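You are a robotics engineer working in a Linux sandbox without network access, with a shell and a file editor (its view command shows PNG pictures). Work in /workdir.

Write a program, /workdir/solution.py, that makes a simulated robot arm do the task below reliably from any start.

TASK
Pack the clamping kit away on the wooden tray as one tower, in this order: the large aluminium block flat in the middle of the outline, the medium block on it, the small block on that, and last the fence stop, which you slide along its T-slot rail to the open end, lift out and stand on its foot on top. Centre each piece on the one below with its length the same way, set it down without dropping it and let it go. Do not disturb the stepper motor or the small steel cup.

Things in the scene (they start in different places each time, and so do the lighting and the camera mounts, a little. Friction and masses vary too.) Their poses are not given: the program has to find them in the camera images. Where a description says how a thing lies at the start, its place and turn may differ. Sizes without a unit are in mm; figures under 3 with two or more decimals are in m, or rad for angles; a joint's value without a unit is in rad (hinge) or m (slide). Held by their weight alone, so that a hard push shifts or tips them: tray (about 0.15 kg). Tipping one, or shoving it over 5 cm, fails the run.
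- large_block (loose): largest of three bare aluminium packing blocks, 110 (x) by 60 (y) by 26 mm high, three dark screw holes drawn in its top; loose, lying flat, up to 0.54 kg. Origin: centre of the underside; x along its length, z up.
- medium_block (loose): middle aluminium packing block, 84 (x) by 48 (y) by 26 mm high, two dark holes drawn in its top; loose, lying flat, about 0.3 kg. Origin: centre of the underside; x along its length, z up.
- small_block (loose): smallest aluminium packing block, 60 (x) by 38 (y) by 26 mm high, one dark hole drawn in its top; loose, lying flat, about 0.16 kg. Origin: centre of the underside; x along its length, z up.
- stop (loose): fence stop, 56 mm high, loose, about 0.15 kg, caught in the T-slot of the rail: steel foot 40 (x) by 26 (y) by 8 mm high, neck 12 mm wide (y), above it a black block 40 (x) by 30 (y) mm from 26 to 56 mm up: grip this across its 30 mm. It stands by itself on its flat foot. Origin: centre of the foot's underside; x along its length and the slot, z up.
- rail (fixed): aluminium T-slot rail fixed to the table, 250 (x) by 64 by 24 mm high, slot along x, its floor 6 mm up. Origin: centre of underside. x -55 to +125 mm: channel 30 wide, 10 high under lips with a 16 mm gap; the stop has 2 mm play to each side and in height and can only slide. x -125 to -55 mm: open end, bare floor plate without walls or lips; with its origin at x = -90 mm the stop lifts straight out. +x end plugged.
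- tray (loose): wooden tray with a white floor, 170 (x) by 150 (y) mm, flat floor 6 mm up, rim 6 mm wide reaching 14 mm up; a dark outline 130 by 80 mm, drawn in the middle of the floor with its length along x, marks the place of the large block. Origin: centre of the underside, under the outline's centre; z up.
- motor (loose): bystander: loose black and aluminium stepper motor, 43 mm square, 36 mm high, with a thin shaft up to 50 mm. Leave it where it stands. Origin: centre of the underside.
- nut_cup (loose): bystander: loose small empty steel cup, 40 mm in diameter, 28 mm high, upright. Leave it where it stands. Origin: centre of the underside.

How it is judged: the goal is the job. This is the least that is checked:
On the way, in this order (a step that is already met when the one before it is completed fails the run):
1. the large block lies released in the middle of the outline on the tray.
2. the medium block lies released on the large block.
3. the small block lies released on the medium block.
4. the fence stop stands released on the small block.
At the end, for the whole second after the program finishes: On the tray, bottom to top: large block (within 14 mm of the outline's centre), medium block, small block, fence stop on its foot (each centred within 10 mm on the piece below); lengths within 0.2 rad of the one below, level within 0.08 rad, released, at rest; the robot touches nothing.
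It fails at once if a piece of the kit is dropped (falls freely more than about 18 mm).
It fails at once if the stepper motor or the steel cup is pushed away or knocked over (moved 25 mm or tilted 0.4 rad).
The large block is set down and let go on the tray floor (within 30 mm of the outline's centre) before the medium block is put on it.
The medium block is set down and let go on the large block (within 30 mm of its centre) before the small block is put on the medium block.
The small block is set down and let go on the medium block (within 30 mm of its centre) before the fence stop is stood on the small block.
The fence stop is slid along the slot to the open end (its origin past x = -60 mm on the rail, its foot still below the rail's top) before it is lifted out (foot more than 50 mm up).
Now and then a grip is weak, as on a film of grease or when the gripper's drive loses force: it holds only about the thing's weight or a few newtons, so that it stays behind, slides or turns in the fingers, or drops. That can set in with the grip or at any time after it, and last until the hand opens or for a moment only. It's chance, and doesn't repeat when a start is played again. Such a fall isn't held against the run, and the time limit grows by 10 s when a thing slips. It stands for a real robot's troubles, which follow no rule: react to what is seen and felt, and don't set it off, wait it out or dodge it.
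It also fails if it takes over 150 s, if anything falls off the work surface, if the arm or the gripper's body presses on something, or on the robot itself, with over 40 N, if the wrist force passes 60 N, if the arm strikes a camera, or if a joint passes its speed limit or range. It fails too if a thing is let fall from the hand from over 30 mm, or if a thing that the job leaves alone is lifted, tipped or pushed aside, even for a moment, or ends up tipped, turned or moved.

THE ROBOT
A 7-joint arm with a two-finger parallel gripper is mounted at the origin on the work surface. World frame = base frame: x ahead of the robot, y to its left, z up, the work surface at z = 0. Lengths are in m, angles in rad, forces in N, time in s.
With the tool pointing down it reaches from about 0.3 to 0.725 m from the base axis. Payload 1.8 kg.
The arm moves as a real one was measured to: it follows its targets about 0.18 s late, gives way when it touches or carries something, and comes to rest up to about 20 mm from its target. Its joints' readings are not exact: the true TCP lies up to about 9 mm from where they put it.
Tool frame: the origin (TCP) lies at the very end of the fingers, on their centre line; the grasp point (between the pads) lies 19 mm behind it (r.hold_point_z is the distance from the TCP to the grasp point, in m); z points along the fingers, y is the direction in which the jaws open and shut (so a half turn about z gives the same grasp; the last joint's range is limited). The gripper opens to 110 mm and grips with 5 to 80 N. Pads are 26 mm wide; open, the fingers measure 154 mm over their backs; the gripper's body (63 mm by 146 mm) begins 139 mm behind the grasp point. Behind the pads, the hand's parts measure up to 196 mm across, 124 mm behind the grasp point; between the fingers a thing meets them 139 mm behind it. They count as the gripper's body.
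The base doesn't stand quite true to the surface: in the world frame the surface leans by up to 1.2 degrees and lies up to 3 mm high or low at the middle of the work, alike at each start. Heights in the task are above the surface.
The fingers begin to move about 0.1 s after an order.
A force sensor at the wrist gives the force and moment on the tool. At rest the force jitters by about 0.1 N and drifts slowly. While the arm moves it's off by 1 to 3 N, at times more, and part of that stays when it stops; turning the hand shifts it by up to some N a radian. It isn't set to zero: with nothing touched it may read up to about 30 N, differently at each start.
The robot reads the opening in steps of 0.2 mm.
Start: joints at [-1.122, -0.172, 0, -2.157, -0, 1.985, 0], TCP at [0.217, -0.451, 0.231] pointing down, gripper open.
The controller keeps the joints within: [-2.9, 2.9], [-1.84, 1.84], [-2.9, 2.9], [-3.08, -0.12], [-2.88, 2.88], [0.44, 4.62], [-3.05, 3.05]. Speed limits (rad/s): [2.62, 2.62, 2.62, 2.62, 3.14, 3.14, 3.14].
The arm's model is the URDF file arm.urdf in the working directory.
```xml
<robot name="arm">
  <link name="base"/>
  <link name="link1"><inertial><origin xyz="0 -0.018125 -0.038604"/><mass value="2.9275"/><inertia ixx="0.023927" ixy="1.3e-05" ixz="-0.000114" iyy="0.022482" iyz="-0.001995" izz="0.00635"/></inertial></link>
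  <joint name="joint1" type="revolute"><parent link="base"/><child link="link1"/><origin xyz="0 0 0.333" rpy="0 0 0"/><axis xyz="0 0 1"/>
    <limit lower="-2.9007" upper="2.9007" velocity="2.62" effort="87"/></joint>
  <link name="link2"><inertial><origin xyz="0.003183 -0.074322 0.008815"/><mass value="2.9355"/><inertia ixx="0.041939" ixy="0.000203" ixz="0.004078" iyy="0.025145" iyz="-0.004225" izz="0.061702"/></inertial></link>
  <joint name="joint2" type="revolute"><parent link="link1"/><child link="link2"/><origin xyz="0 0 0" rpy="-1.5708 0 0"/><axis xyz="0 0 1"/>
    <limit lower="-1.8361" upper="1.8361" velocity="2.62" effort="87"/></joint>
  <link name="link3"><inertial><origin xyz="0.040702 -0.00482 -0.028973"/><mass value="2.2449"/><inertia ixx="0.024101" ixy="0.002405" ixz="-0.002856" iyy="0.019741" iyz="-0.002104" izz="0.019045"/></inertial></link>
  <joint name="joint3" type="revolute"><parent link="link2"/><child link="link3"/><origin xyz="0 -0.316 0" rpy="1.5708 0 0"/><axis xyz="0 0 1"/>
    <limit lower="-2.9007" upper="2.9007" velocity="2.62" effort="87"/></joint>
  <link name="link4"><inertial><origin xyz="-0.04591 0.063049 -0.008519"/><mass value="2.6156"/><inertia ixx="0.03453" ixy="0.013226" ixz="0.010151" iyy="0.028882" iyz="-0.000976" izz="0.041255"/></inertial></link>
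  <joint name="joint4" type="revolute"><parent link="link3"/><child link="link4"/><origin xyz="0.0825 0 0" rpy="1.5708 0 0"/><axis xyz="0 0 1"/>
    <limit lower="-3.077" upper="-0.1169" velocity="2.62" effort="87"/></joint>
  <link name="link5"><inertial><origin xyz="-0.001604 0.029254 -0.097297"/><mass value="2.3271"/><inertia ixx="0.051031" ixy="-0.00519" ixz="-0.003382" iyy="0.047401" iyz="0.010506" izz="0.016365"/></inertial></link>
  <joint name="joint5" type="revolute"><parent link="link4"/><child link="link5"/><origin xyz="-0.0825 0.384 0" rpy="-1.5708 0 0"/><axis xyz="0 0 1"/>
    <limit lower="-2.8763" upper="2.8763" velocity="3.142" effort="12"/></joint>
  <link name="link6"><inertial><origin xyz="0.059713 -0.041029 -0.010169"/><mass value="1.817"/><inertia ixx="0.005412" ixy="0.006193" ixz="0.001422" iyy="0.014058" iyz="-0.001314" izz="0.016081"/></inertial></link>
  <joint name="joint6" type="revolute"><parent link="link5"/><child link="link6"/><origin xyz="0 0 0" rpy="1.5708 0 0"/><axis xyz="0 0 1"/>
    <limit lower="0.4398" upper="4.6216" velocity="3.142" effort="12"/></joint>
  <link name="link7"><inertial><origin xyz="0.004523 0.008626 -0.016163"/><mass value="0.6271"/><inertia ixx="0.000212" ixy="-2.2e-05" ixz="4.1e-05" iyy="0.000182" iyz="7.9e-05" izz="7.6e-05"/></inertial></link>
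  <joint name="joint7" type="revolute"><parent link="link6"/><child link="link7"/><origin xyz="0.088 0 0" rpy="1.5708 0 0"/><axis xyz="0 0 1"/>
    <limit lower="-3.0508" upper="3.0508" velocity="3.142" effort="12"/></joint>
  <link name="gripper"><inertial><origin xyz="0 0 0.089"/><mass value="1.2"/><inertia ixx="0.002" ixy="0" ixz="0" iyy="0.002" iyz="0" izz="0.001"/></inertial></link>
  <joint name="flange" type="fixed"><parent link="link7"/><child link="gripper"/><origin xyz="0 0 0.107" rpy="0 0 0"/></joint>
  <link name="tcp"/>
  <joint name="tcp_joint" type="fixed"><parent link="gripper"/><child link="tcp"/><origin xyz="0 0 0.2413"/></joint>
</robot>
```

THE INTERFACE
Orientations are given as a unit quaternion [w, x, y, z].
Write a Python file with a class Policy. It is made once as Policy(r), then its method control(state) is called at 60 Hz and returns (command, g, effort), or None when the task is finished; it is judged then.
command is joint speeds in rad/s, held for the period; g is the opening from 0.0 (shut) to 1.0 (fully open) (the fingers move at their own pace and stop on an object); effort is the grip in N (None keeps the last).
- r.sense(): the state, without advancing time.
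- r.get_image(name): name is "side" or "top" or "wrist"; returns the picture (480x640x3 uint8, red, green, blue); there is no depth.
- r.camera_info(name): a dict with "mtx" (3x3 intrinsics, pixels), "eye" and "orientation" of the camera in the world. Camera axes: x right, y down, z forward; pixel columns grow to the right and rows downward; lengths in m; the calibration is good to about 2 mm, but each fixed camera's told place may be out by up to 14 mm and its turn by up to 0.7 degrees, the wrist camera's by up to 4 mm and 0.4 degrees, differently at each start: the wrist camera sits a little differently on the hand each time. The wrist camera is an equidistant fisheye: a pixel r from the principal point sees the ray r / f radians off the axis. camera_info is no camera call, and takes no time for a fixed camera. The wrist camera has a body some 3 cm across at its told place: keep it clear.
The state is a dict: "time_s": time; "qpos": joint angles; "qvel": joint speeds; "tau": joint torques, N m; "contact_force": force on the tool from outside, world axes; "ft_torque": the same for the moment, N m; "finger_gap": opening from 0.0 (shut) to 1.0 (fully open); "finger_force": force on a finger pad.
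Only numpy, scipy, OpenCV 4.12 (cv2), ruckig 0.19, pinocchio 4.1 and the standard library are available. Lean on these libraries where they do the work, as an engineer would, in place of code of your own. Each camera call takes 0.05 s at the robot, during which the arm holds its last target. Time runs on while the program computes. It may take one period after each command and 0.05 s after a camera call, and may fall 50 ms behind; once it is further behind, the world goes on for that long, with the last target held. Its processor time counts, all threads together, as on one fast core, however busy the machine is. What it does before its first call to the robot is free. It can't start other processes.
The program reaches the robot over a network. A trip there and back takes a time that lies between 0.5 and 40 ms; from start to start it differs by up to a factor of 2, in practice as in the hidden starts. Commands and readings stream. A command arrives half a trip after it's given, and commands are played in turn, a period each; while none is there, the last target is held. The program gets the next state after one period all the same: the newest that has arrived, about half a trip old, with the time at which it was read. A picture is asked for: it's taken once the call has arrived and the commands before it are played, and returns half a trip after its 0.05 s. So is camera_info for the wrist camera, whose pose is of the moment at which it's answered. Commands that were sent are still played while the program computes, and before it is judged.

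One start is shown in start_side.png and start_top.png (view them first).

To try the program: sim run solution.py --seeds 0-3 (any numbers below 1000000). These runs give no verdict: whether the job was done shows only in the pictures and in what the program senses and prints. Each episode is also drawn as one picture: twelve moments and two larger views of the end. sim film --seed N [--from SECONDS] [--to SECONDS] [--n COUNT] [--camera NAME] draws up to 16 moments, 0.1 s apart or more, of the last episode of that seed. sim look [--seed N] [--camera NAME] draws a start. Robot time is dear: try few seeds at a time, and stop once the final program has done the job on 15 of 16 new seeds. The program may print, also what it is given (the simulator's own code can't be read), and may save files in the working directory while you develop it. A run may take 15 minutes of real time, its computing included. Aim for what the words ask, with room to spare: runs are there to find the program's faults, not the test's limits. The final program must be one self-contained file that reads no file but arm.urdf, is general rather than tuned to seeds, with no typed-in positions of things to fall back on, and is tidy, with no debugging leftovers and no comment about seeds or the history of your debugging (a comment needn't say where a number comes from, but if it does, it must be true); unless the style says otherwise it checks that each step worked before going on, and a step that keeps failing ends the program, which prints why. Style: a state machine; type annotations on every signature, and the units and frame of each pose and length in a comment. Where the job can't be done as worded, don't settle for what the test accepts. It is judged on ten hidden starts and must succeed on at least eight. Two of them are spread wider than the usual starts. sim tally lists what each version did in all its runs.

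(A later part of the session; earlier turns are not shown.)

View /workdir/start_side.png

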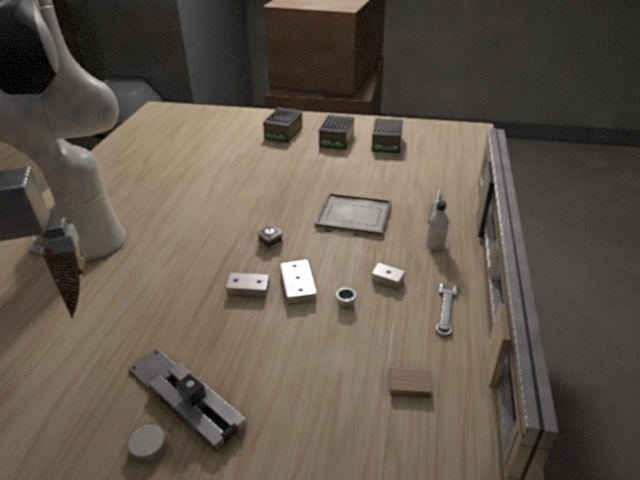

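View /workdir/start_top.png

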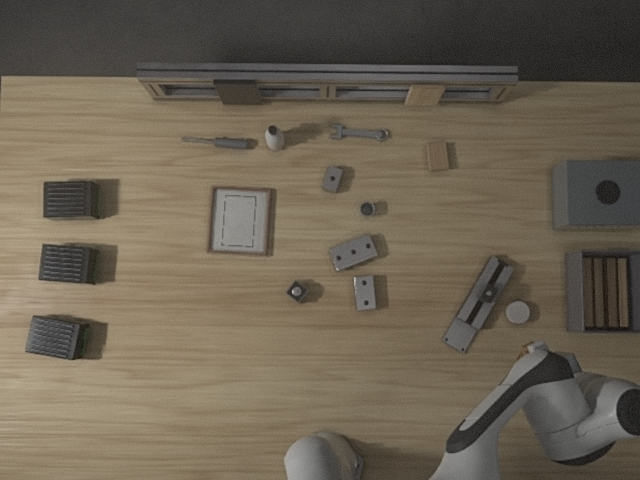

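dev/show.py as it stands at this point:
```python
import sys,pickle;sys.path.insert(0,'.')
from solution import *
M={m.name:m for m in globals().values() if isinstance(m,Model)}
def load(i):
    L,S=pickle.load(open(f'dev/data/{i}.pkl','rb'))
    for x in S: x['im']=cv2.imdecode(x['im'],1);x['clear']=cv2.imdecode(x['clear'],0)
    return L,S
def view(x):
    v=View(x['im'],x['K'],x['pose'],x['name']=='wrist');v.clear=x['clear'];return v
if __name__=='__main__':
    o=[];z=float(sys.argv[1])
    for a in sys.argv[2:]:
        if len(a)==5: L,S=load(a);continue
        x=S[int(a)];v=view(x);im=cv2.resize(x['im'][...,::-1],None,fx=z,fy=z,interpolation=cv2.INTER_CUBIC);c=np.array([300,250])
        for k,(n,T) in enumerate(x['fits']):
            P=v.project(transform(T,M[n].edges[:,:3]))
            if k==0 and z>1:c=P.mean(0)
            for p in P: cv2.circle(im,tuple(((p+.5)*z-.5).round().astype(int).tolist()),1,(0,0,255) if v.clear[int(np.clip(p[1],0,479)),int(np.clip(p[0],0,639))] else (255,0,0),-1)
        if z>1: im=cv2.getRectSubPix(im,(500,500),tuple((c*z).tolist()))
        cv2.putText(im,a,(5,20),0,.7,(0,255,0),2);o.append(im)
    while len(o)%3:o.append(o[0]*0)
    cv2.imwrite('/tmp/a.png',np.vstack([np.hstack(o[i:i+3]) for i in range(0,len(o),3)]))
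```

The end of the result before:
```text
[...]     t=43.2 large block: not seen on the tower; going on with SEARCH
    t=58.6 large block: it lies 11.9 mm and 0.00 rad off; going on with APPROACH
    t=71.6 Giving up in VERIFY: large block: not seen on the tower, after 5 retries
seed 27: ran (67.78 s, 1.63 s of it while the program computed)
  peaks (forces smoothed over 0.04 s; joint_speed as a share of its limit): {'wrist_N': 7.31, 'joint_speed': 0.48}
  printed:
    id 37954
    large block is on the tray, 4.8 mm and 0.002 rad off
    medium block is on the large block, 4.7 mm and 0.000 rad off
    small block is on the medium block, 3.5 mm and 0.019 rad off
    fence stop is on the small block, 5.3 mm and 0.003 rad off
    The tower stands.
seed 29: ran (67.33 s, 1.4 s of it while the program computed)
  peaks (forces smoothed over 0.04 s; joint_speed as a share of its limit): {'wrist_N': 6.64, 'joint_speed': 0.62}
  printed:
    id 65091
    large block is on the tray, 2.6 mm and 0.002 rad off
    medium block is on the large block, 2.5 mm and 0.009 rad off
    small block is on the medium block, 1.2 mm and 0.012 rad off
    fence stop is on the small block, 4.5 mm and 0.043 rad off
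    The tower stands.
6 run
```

```bash
cd /workdir; head -48 dev/data/57772.txt; head -40 dev/data/48038.txt; sed -n 1,32p dev/data/37954.txt; python3 dev/show.py 1 57772 7 8 9 12 48038 7 8 9 10 11
```

View /tmp/a.png

```text
  0.00 SURVEY large block bench 0.0000 
  0.02 CALIBRATE large block bench 0.0000 
  3.06   #1 large block True q0.90 [ 0.6774 -0.0042  0.01  ] [0.    0.002 3.02 ] d [ 7.1  7.2 15.9]
  4.99   #2 large block True q0.97 [ 0.6771 -0.0028  0.0107] [-0.001  0.001  3.022] d [-0.4  1.4  0.7]
  4.99 APPROACH large block bench 0.0100 
  5.68   #3 large block True q0.97 [ 0.6782 -0.0031  0.0107] [-0.001  0.002  3.023] d [ 1.1 -0.4 -0.1]
  5.68 GRASP large block bench 0.0100 ([0.0, 0.0, 0.004], 0.0, 0.02, [0.9, -0.4, 0.0])
 10.63   #5 held q0.95 [-0.3 -0.3 -4.3] [-0.     0.005 -3.14 ] gap 57.3 pad 60.0
 10.63 LIFT large block bench 0.0080 
 11.90   #6 slip False 1.00 of 39.2 gap 57.3 pad 60.0
 11.90 CARRY large block bench 0.0080 
 15.36   #7 slip False 1.00 of 39.2 gap 57.3 pad 60.0
 15.36   #7 tray True q0.65 [0.4919 0.2583 0.0349] [ 0.001 -0.     0.388] d [ 7.9 11.   5.2]
 15.36 PLACE large block bench 0.0349 
 17.23   #8 slip False 1.00 of 39.2 gap 57.3 pad 60.0
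 20.02 VERIFY large block bench 0.0349 
 20.96   #9 large block True q0.57 [0.5035 0.2619 0.0404] [ 0.     0.002 -2.751] d [11.1  4.4 -0.5]
 20.96 RETRY it lies 12.1 mm and 0.00 rad off
 20.96 APPROACH large block bench 0.0349 
 21.64   #10 large block True q0.59 [0.5049 0.2623 0.04  ] [ 0.     0.003 -2.752] d [ 1.4  0.4 -0.4]
 21.64 GRASP large block bench 0.0349 ([0.0, 0.0, 0.004], 0.0, 0.02, [0.9, -0.4, -2.3])
 26.86 RETRY not gripped properly (jaws 80 mm apart)
 26.86 APPROACH large block bench 0.0349 
 27.81   #13 large block False q0.65 [0.5049 0.2623 0.04  ] [ 0.     0.003 -2.752] d [0. 0. 0.]
 27.81 RETRY not where it was
 27.81 SEARCH large block bench 0.0349 
 28.98 APPROACH large block bench 0.0349 
 30.52   #15 large block True q0.97 [0.4972 0.2577 0.0115] [0.   0.   0.38] d [-0.4  0.4  0.1]
 30.52 GRASP large block bench 0.0349 ([0.0, 0.0, 0.004], 0.0, 0.02, [0.9, -0.4, -2.3])
 34.22   #17 held q0.98 [-0.1 -0.2 -4.6] [ 0.    -0.003  0.   ] gap 57.3 pad 60.0
 34.22 LIFT large block bench 0.0349 
 35.41   #18 slip False 1.00 of 39.2 gap 57.3 pad 60.0
 35.41 CARRY large block bench 0.0349 
 37.61   #19 slip False 1.00 of 39.2 gap 57.3 pad 60.0
 37.61   #19 tray True q0.66 [0.493  0.259  0.0358] [-0.    -0.002  0.387] d [1.  0.8 0.9]
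 37.61 PLACE large block bench 0.0349 
 39.51   #20 slip False 1.00 of 39.2 gap 57.3 pad 60.0
 42.31 VERIFY large block bench 0.0349 
 43.23   #21 large block False q0.06 [0.4932 0.2587 0.0418] [ 0.    -0.     0.387] d [0. 0. 0.]
 43.23 RETRY not seen on the tower
 43.23 SEARCH large block bench 0.0349 
 44.47 APPROACH large block bench 0.0349 
 46.52   #23 large block True q0.96 [0.4933 0.2665 0.011 ] [0.    0.001 0.393] d [-0.8  0.8  0.3]
 46.52 GRASP large block bench 0.0349 ([0.0, 0.0, 0.004], 0.0, 0.02, [0.9, -0.4, -2.3])
 49.73   #25 held q0.90 [-0.3 -0.2 -4.7] [ 0.    -0.002  0.002] gap 57.3 pad 60.0
 49.73 LIFT large block bench 0.0349 
 50.94   #26 slip False 1.00 of 39.2 gap 57.3 pad 60.0
 50.94 CARRY large block bench 0.0349 
  0.00 SURVEY large block bench 0.0000 
  0.02 CALIBRATE large block bench 0.0000 
  3.05   #1 large block True q0.77 [ 0.6267 -0.0098  0.0082] [-0.005  0.001  1.526] d [ -0.4 -16.   14.2]
  4.97   #2 large block True q0.94 [ 0.6304 -0.012   0.0121] [-0.001 -0.001  1.521] d [ 3.8 -2.2  3.9]
  4.97 APPROACH large block bench 0.0082 
  5.69   #3 large block True q0.98 [ 0.6297 -0.0084  0.0119] [-0.001 -0.002  1.523] d [-0.7  3.7 -0.2]
  5.69 GRASP large block bench 0.0082 ([0.0, 0.0, 0.004], 0.0, 0.02, [3.0, 0.9, 0.0])
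 10.34   #5 held q0.87 [ 0.6  0.6 -4.4] [-0.001 -0.004 -0.001] gap 57.3 pad 59.9
 10.34 LIFT large block bench 0.0081 
 11.44   #6 slip False 1.00 of 39.3 gap 57.3 pad 59.9
 11.44 CARRY large block bench 0.0081 
 14.17   #7 slip False 1.00 of 39.3 gap 57.3 pad 59.9
 14.17   #7 tray True q0.65 [0.5961 0.2503 0.0325] [-0.    -0.     0.061] d [10.5  3.6  4.5]
 14.17 PLACE large block bench 0.0325 
 16.20   #8 slip False 1.00 of 39.3 gap 57.3 pad 59.9
 19.07 VERIFY large block bench 0.0325 
 20.00   #9 large block True q0.60 [0.6022 0.2466 0.0381] [-0.     0.     0.033] d [ 6.  -4.  -0.4]
 20.00 RETRY it lies 7.2 mm and 0.03 rad off
 20.00 APPROACH large block bench 0.0325 
 20.71   #10 large block False q0.53 [0.6022 0.2466 0.0381] [-0.     0.     0.033] d [0. 0. 0.]
 20.71 RETRY not where it was
 20.71 SEARCH large block bench 0.0325 
 21.88 APPROACH large block bench 0.0325 
 23.39   #12 large block True q0.83 [0.5969 0.2492 0.0152] [ 0.001 -0.003  0.021] d [-0.1  0.5 -0.5]
 23.39 GRASP large block bench 0.0325 ([0.0, 0.0, 0.004], 0.0, 0.02, [3.0, 0.9, -3.6])
 26.69   #14 held q0.92 [-0.4  0.4 -4.8] [-0.    -0.012  0.002] gap 57.3 pad 60.0
 26.69 LIFT large block bench 0.0325 
 27.85   #15 slip False 1.00 of 39.3 gap 57.3 pad 60.0
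 27.85 CARRY large block bench 0.0325 
 30.03   #16 slip False 1.00 of 39.3 gap 57.3 pad 60.0
 30.03   #16 tray True q0.66 [0.5972 0.2504 0.0333] [-0.    -0.001  0.06 ] d [1.1 0.  0.8]
 30.03 PLACE large block bench 0.0325 
 31.85   #17 slip False 1.00 of 39.3 gap 57.3 pad 60.0
 34.65 VERIFY large block bench 0.0325 
 35.57   #18 large block True q0.74 [0.6066 0.2467 0.039 ] [-0.     0.     0.053] d [ 9.3 -3.7 -0.3]
 35.57 RETRY it lies 10.2 mm and 0.01 rad off
 35.57 APPROACH large block bench 0.0325 
 36.21   #19 large block True q0.72 [0.6079 0.246  0.0389] [-0.001  0.001  0.054] d [ 1.3 -0.6 -0.1]
 36.21 GRASP large block bench 0.0325 ([0.0, 0.0, 0.004], 0.0, 0.02, [3.0, 0.9, -3.6])
 40.19   #21 held q0.44 [ 1.6 -0.6 11.8] [-0.     0.002  0.001] gap 57.0 pad 60.0
  0.00 SURVEY large block bench 0.0000 
  0.02 CALIBRATE large block bench 0.0000 
  3.00   #1 large block True q0.78 [0.6778 0.0928 0.0053] [-0.001 -0.001  1.388] d [-0.2 -0.2 11.1]
  4.92   #2 large block True q0.89 [0.6814 0.0951 0.0056] [-0.001  0.001  1.385] d [3.6 2.3 0.4]
  4.92 APPROACH large block bench 0.0053 
  5.73   #3 large block True q0.83 [0.6785 0.0964 0.0055] [-0.001  0.     1.386] d [-2.9  1.3 -0.1]
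  5.73 GRASP large block bench 0.0053 ([0.0, 0.0, 0.004], 0.0, 0.02, [0.2, 3.0, 0.0])
 10.16   #5 held q0.85 [ 0.3  1.  -4.2] [ 0.     0.004 -0.   ] gap 57.3 pad 59.9
 10.16 LIFT large block bench 0.0090 
 11.29   #6 slip False 1.00 of 39.1 gap 57.3 pad 59.9
 11.29 CARRY large block bench 0.0090 
 14.18   #7 slip False 1.00 of 39.1 gap 57.3 pad 59.9
 14.18   #7 tray True q1.00 [0.4643 0.1802 0.0093] [0.    0.002 2.903] d [  4.7  11.1 -15.5]
 14.18 PLACE large block bench 0.0093 
 15.50   #8 slip False 0.99 of 39.1 gap 57.3 pad 59.9
 18.23 VERIFY large block bench 0.0093 
 19.12   #9 large block True q0.90 [0.4683 0.1776 0.015 ] [ 0.    -0.001 -0.24 ] d [ 1.9 -2.8 -0.3]
 19.12 APPROACH medium block bench 0.0093 
 20.84   #10 medium block True q1.00 [ 0.5678 -0.1799  0.0068] [-0.     0.001  2.762] d [-7.5 -7.2 17.2]
 20.84 GRASP medium block bench 0.0068 ([0.0, 0.0, 0.004], 0.0, 0.02, [0.2, 3.0, 3.5])
 25.89   #12 held q0.75 [-0.9  0.7 -4.3] [-0.     0.003 -3.139] gap 45.5 pad 60.0
 25.89 LIFT medium block bench 0.0064 
 26.90   #13 slip False 1.00 of 26.1 gap 45.5 pad 60.0
 26.90 CARRY medium block bench 0.0064 
 30.00   #14 slip False 1.00 of 26.1 gap 45.5 pad 60.0
 30.00   #14 large block True q0.97 [0.4676 0.1795 0.0153] [ 0.001 -0.001 -0.235] d [-0.7  1.9  0.3]
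 30.00 PLACE medium block bench 0.0064 
 31.09   #15 slip False 1.00 of 26.1 gap 45.5 pad 60.0
 33.91 VERIFY medium block bench 0.0064 
 34.66   #16 medium block True q0.78 [0.472  0.1781 0.0407] [0.    0.003 2.907] d [ 3.2 -1.7 -0.6]
 34.66 APPROACH small block bench 0.0064 
 36.29   #17 small block True q0.96 [ 0.7023 -0.0587  0.0068] [ 0.    -0.002  0.406] d [-1.  -1.3  0. ]
```

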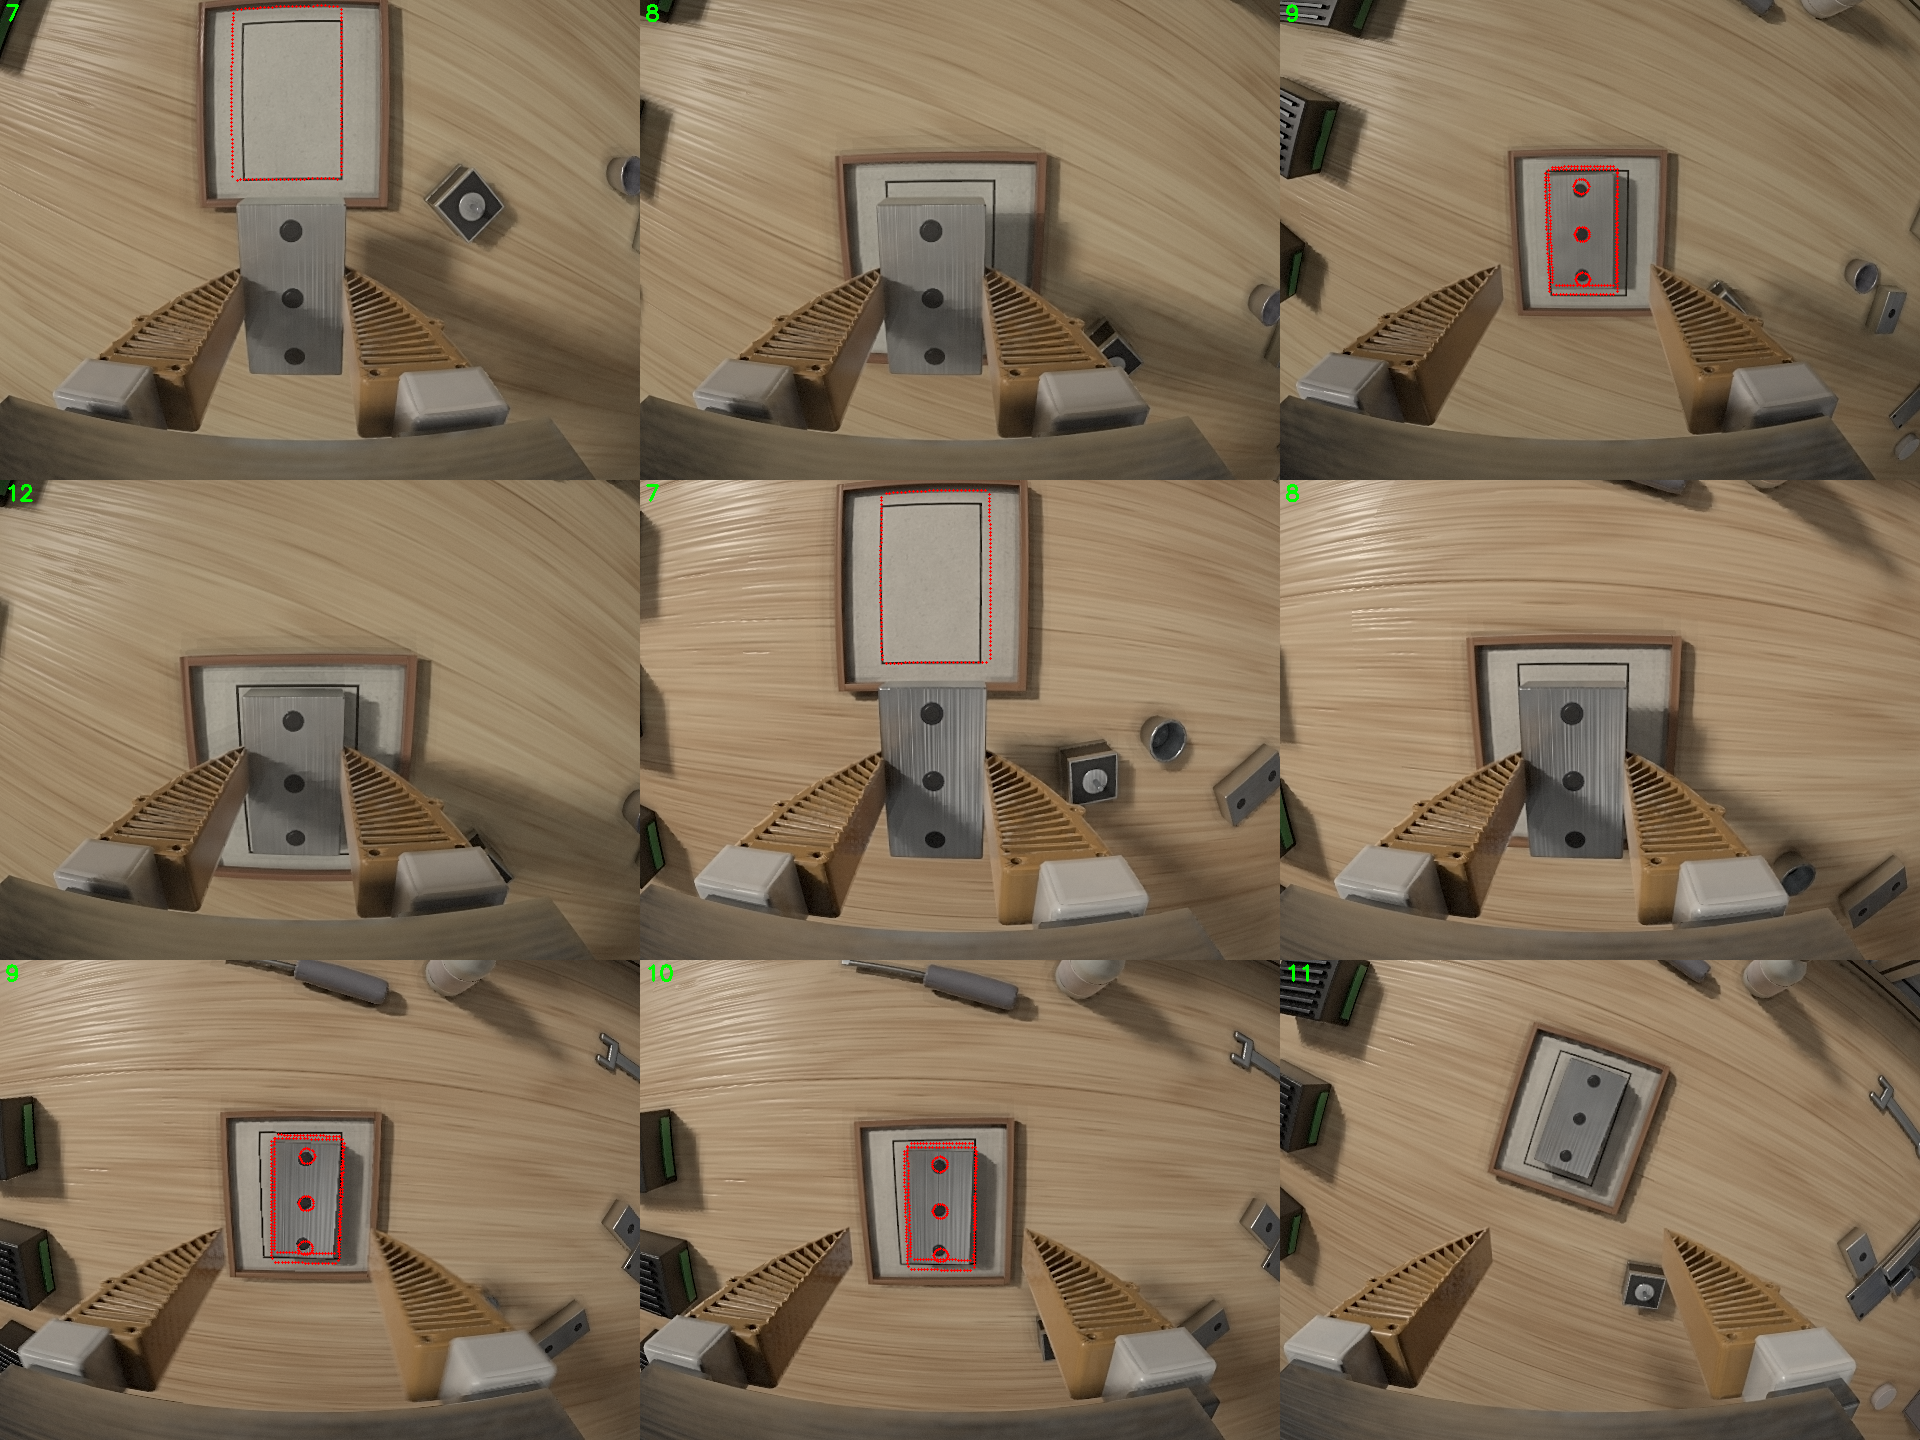

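```bash
cd /workdir; cat > dev/aim.py <<'E'
import sys;sys.path.insert(0,'dev');sys.path.insert(0,'.')
from show import *
np.set_printoptions(precision=1,suppress=True,linewidth=200)
for id in sys.argv[1:]:
  L,S=load(id)
  def idx(st,lv): return [i for i,x in enumerate(S) if x['state']==st and x['level']==lv]
  for lv in(1,2,3):
    m,sup=TOWER[lv],TOWER[lv-1];ic=idx('CARRY',lv)[-1];iv=idx('VERIFY',lv)[-1];ip=iv-1;ig=idx('GRASP',lv)[-1]
    held=np.linalg.inv(S[ig]['hand'])@S[ig]['fits'][0][1];Ts=S[ic]['fits'][-1][1];H=S[ip]['hand'];R=H[:2,:2].T
    v=view(S[ip]);v.hide(transform(H@held,box_corners(m.length+.003,m.width+.003,0,m.top)));q1,T1=fit_pose(v,sup,Ts,(.005,.005,1e-4,1e-4,1e-4,.01),(4.,3.,2.))
    Tv=S[iv]['fits'][0][1];v=view(S[iv]);v.hide(transform(Tv,box_corners(m.length+.003,m.width+.003,0,m.top)));q2,T2=fit_pose(v,sup,Ts,(.005,.005,1e-4,1e-4,1e-4,.01),(4.,3.,2.))
    r=L[(L[:,0]>S[ip]['t'])&(L[:,13]>S[ip]['gap']+.001)][0];f=lambda d:R@d[:2]*1e3
    print(id,lv,'aim',f((H@held-Ts)[:,3]),'support@place %.2f'%q1,f((T1-Ts)[:,3]),'drift',f(r[7:10]-H[:3,3]),'piece@verify',f((Tv-Ts)[:,3]),'support@verify %.2f'%q2,f((T2-Ts)[:,3]),'dz %.1f'%((r[9]+held[2,3]-Ts[2,3]-sup.top)*1e3))
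E
python3 dev/aim.py 20269 60149 37954 65091
```

```text
20269 1 aim [0.4 0.4] support@place 0.72 [-1.1 -1.2] drift [0.7 0.4] piece@verify [ 4.1 -0.3] support@verify 0.98 [ 0.2 -2.2] dz -2.5
20269 2 aim [-0.3  0. ] support@place 0.51 [ 0.3 -0.5] drift [1.8 1.1] piece@verify [4.4 0.4] support@verify 0.80 [-0.7 -0.8] dz -2.6
20269 3 aim [ 0.1 -0.1] support@place 0.71 [ 0.4 -0.9] drift [1.2 0.6] piece@verify [4.4 0.7] support@verify 0.72 [ 0.4 -0.8] dz -2.0
60149 1 aim [0.2 0.3] support@place 0.71 [-1.5 -0.8] drift [0.4 0.4] piece@verify [ 3.1 -0.4] support@verify 0.98 [ 0.6 -2. ] dz -1.8
60149 2 aim [0.6 0.2] support@place 0.37 [-0.2 -0.9] drift [0.9 0.8] piece@verify [4.  0.5] support@verify 0.55 [ 0.7 -0.9] dz -1.5
60149 3 aim [-0.   0.5] support@place 0.77 [ 0.1 -0.5] drift [1.1 1.1] piece@verify [3.6 0.7] support@verify 0.59 [-1.4  0.1] dz -1.0
37954 1 aim [-0.2 -0.1] support@place 0.72 [-1.2 -0.9] drift [2.2 0.8] piece@verify [ 4.5 -1.6] support@verify 0.98 [ 0.4 -2.5] dz -2.3
37954 2 aim [-0.7  0.2] support@place 0.51 [-0.2 -1.1] drift [2.3 0.8] piece@verify [ 4.6 -0.3] support@verify 0.44 [ 0.1 -0.3] dz -3.6
37954 3 aim [-0.2  0.5] support@place 0.63 [-0.2 -1.5] drift [1.5 0.9] piece@verify [ 3.5 -0.1] support@verify 0.64 [ 1.3 -0.7] dz -2.2
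65091 1 aim [ 0.2 -0.7] support@place 0.72 [-0.9 -0.1] drift [0.4 0.1] piece@verify [ 1.1 -2.3] support@verify 1.00 [-0.4 -1.6] dz -1.2
65091 2 aim [ 0.2 -0.5] support@place 0.53 [-0.8 -0.5] drift [ 0.9 -0.3] piece@verify [ 1.9 -1.6] support@verify 0.65 [-0.6 -1.7] dz -0.2
65091 3 aim [-3.3 -0.1] support@place 0.91 [-0.5 -0.8] drift [ 1.6 -0.5] piece@verify [ 0.5 -1.1] support@verify 0.65 [-0.6 -0.4] dz 4.3
```

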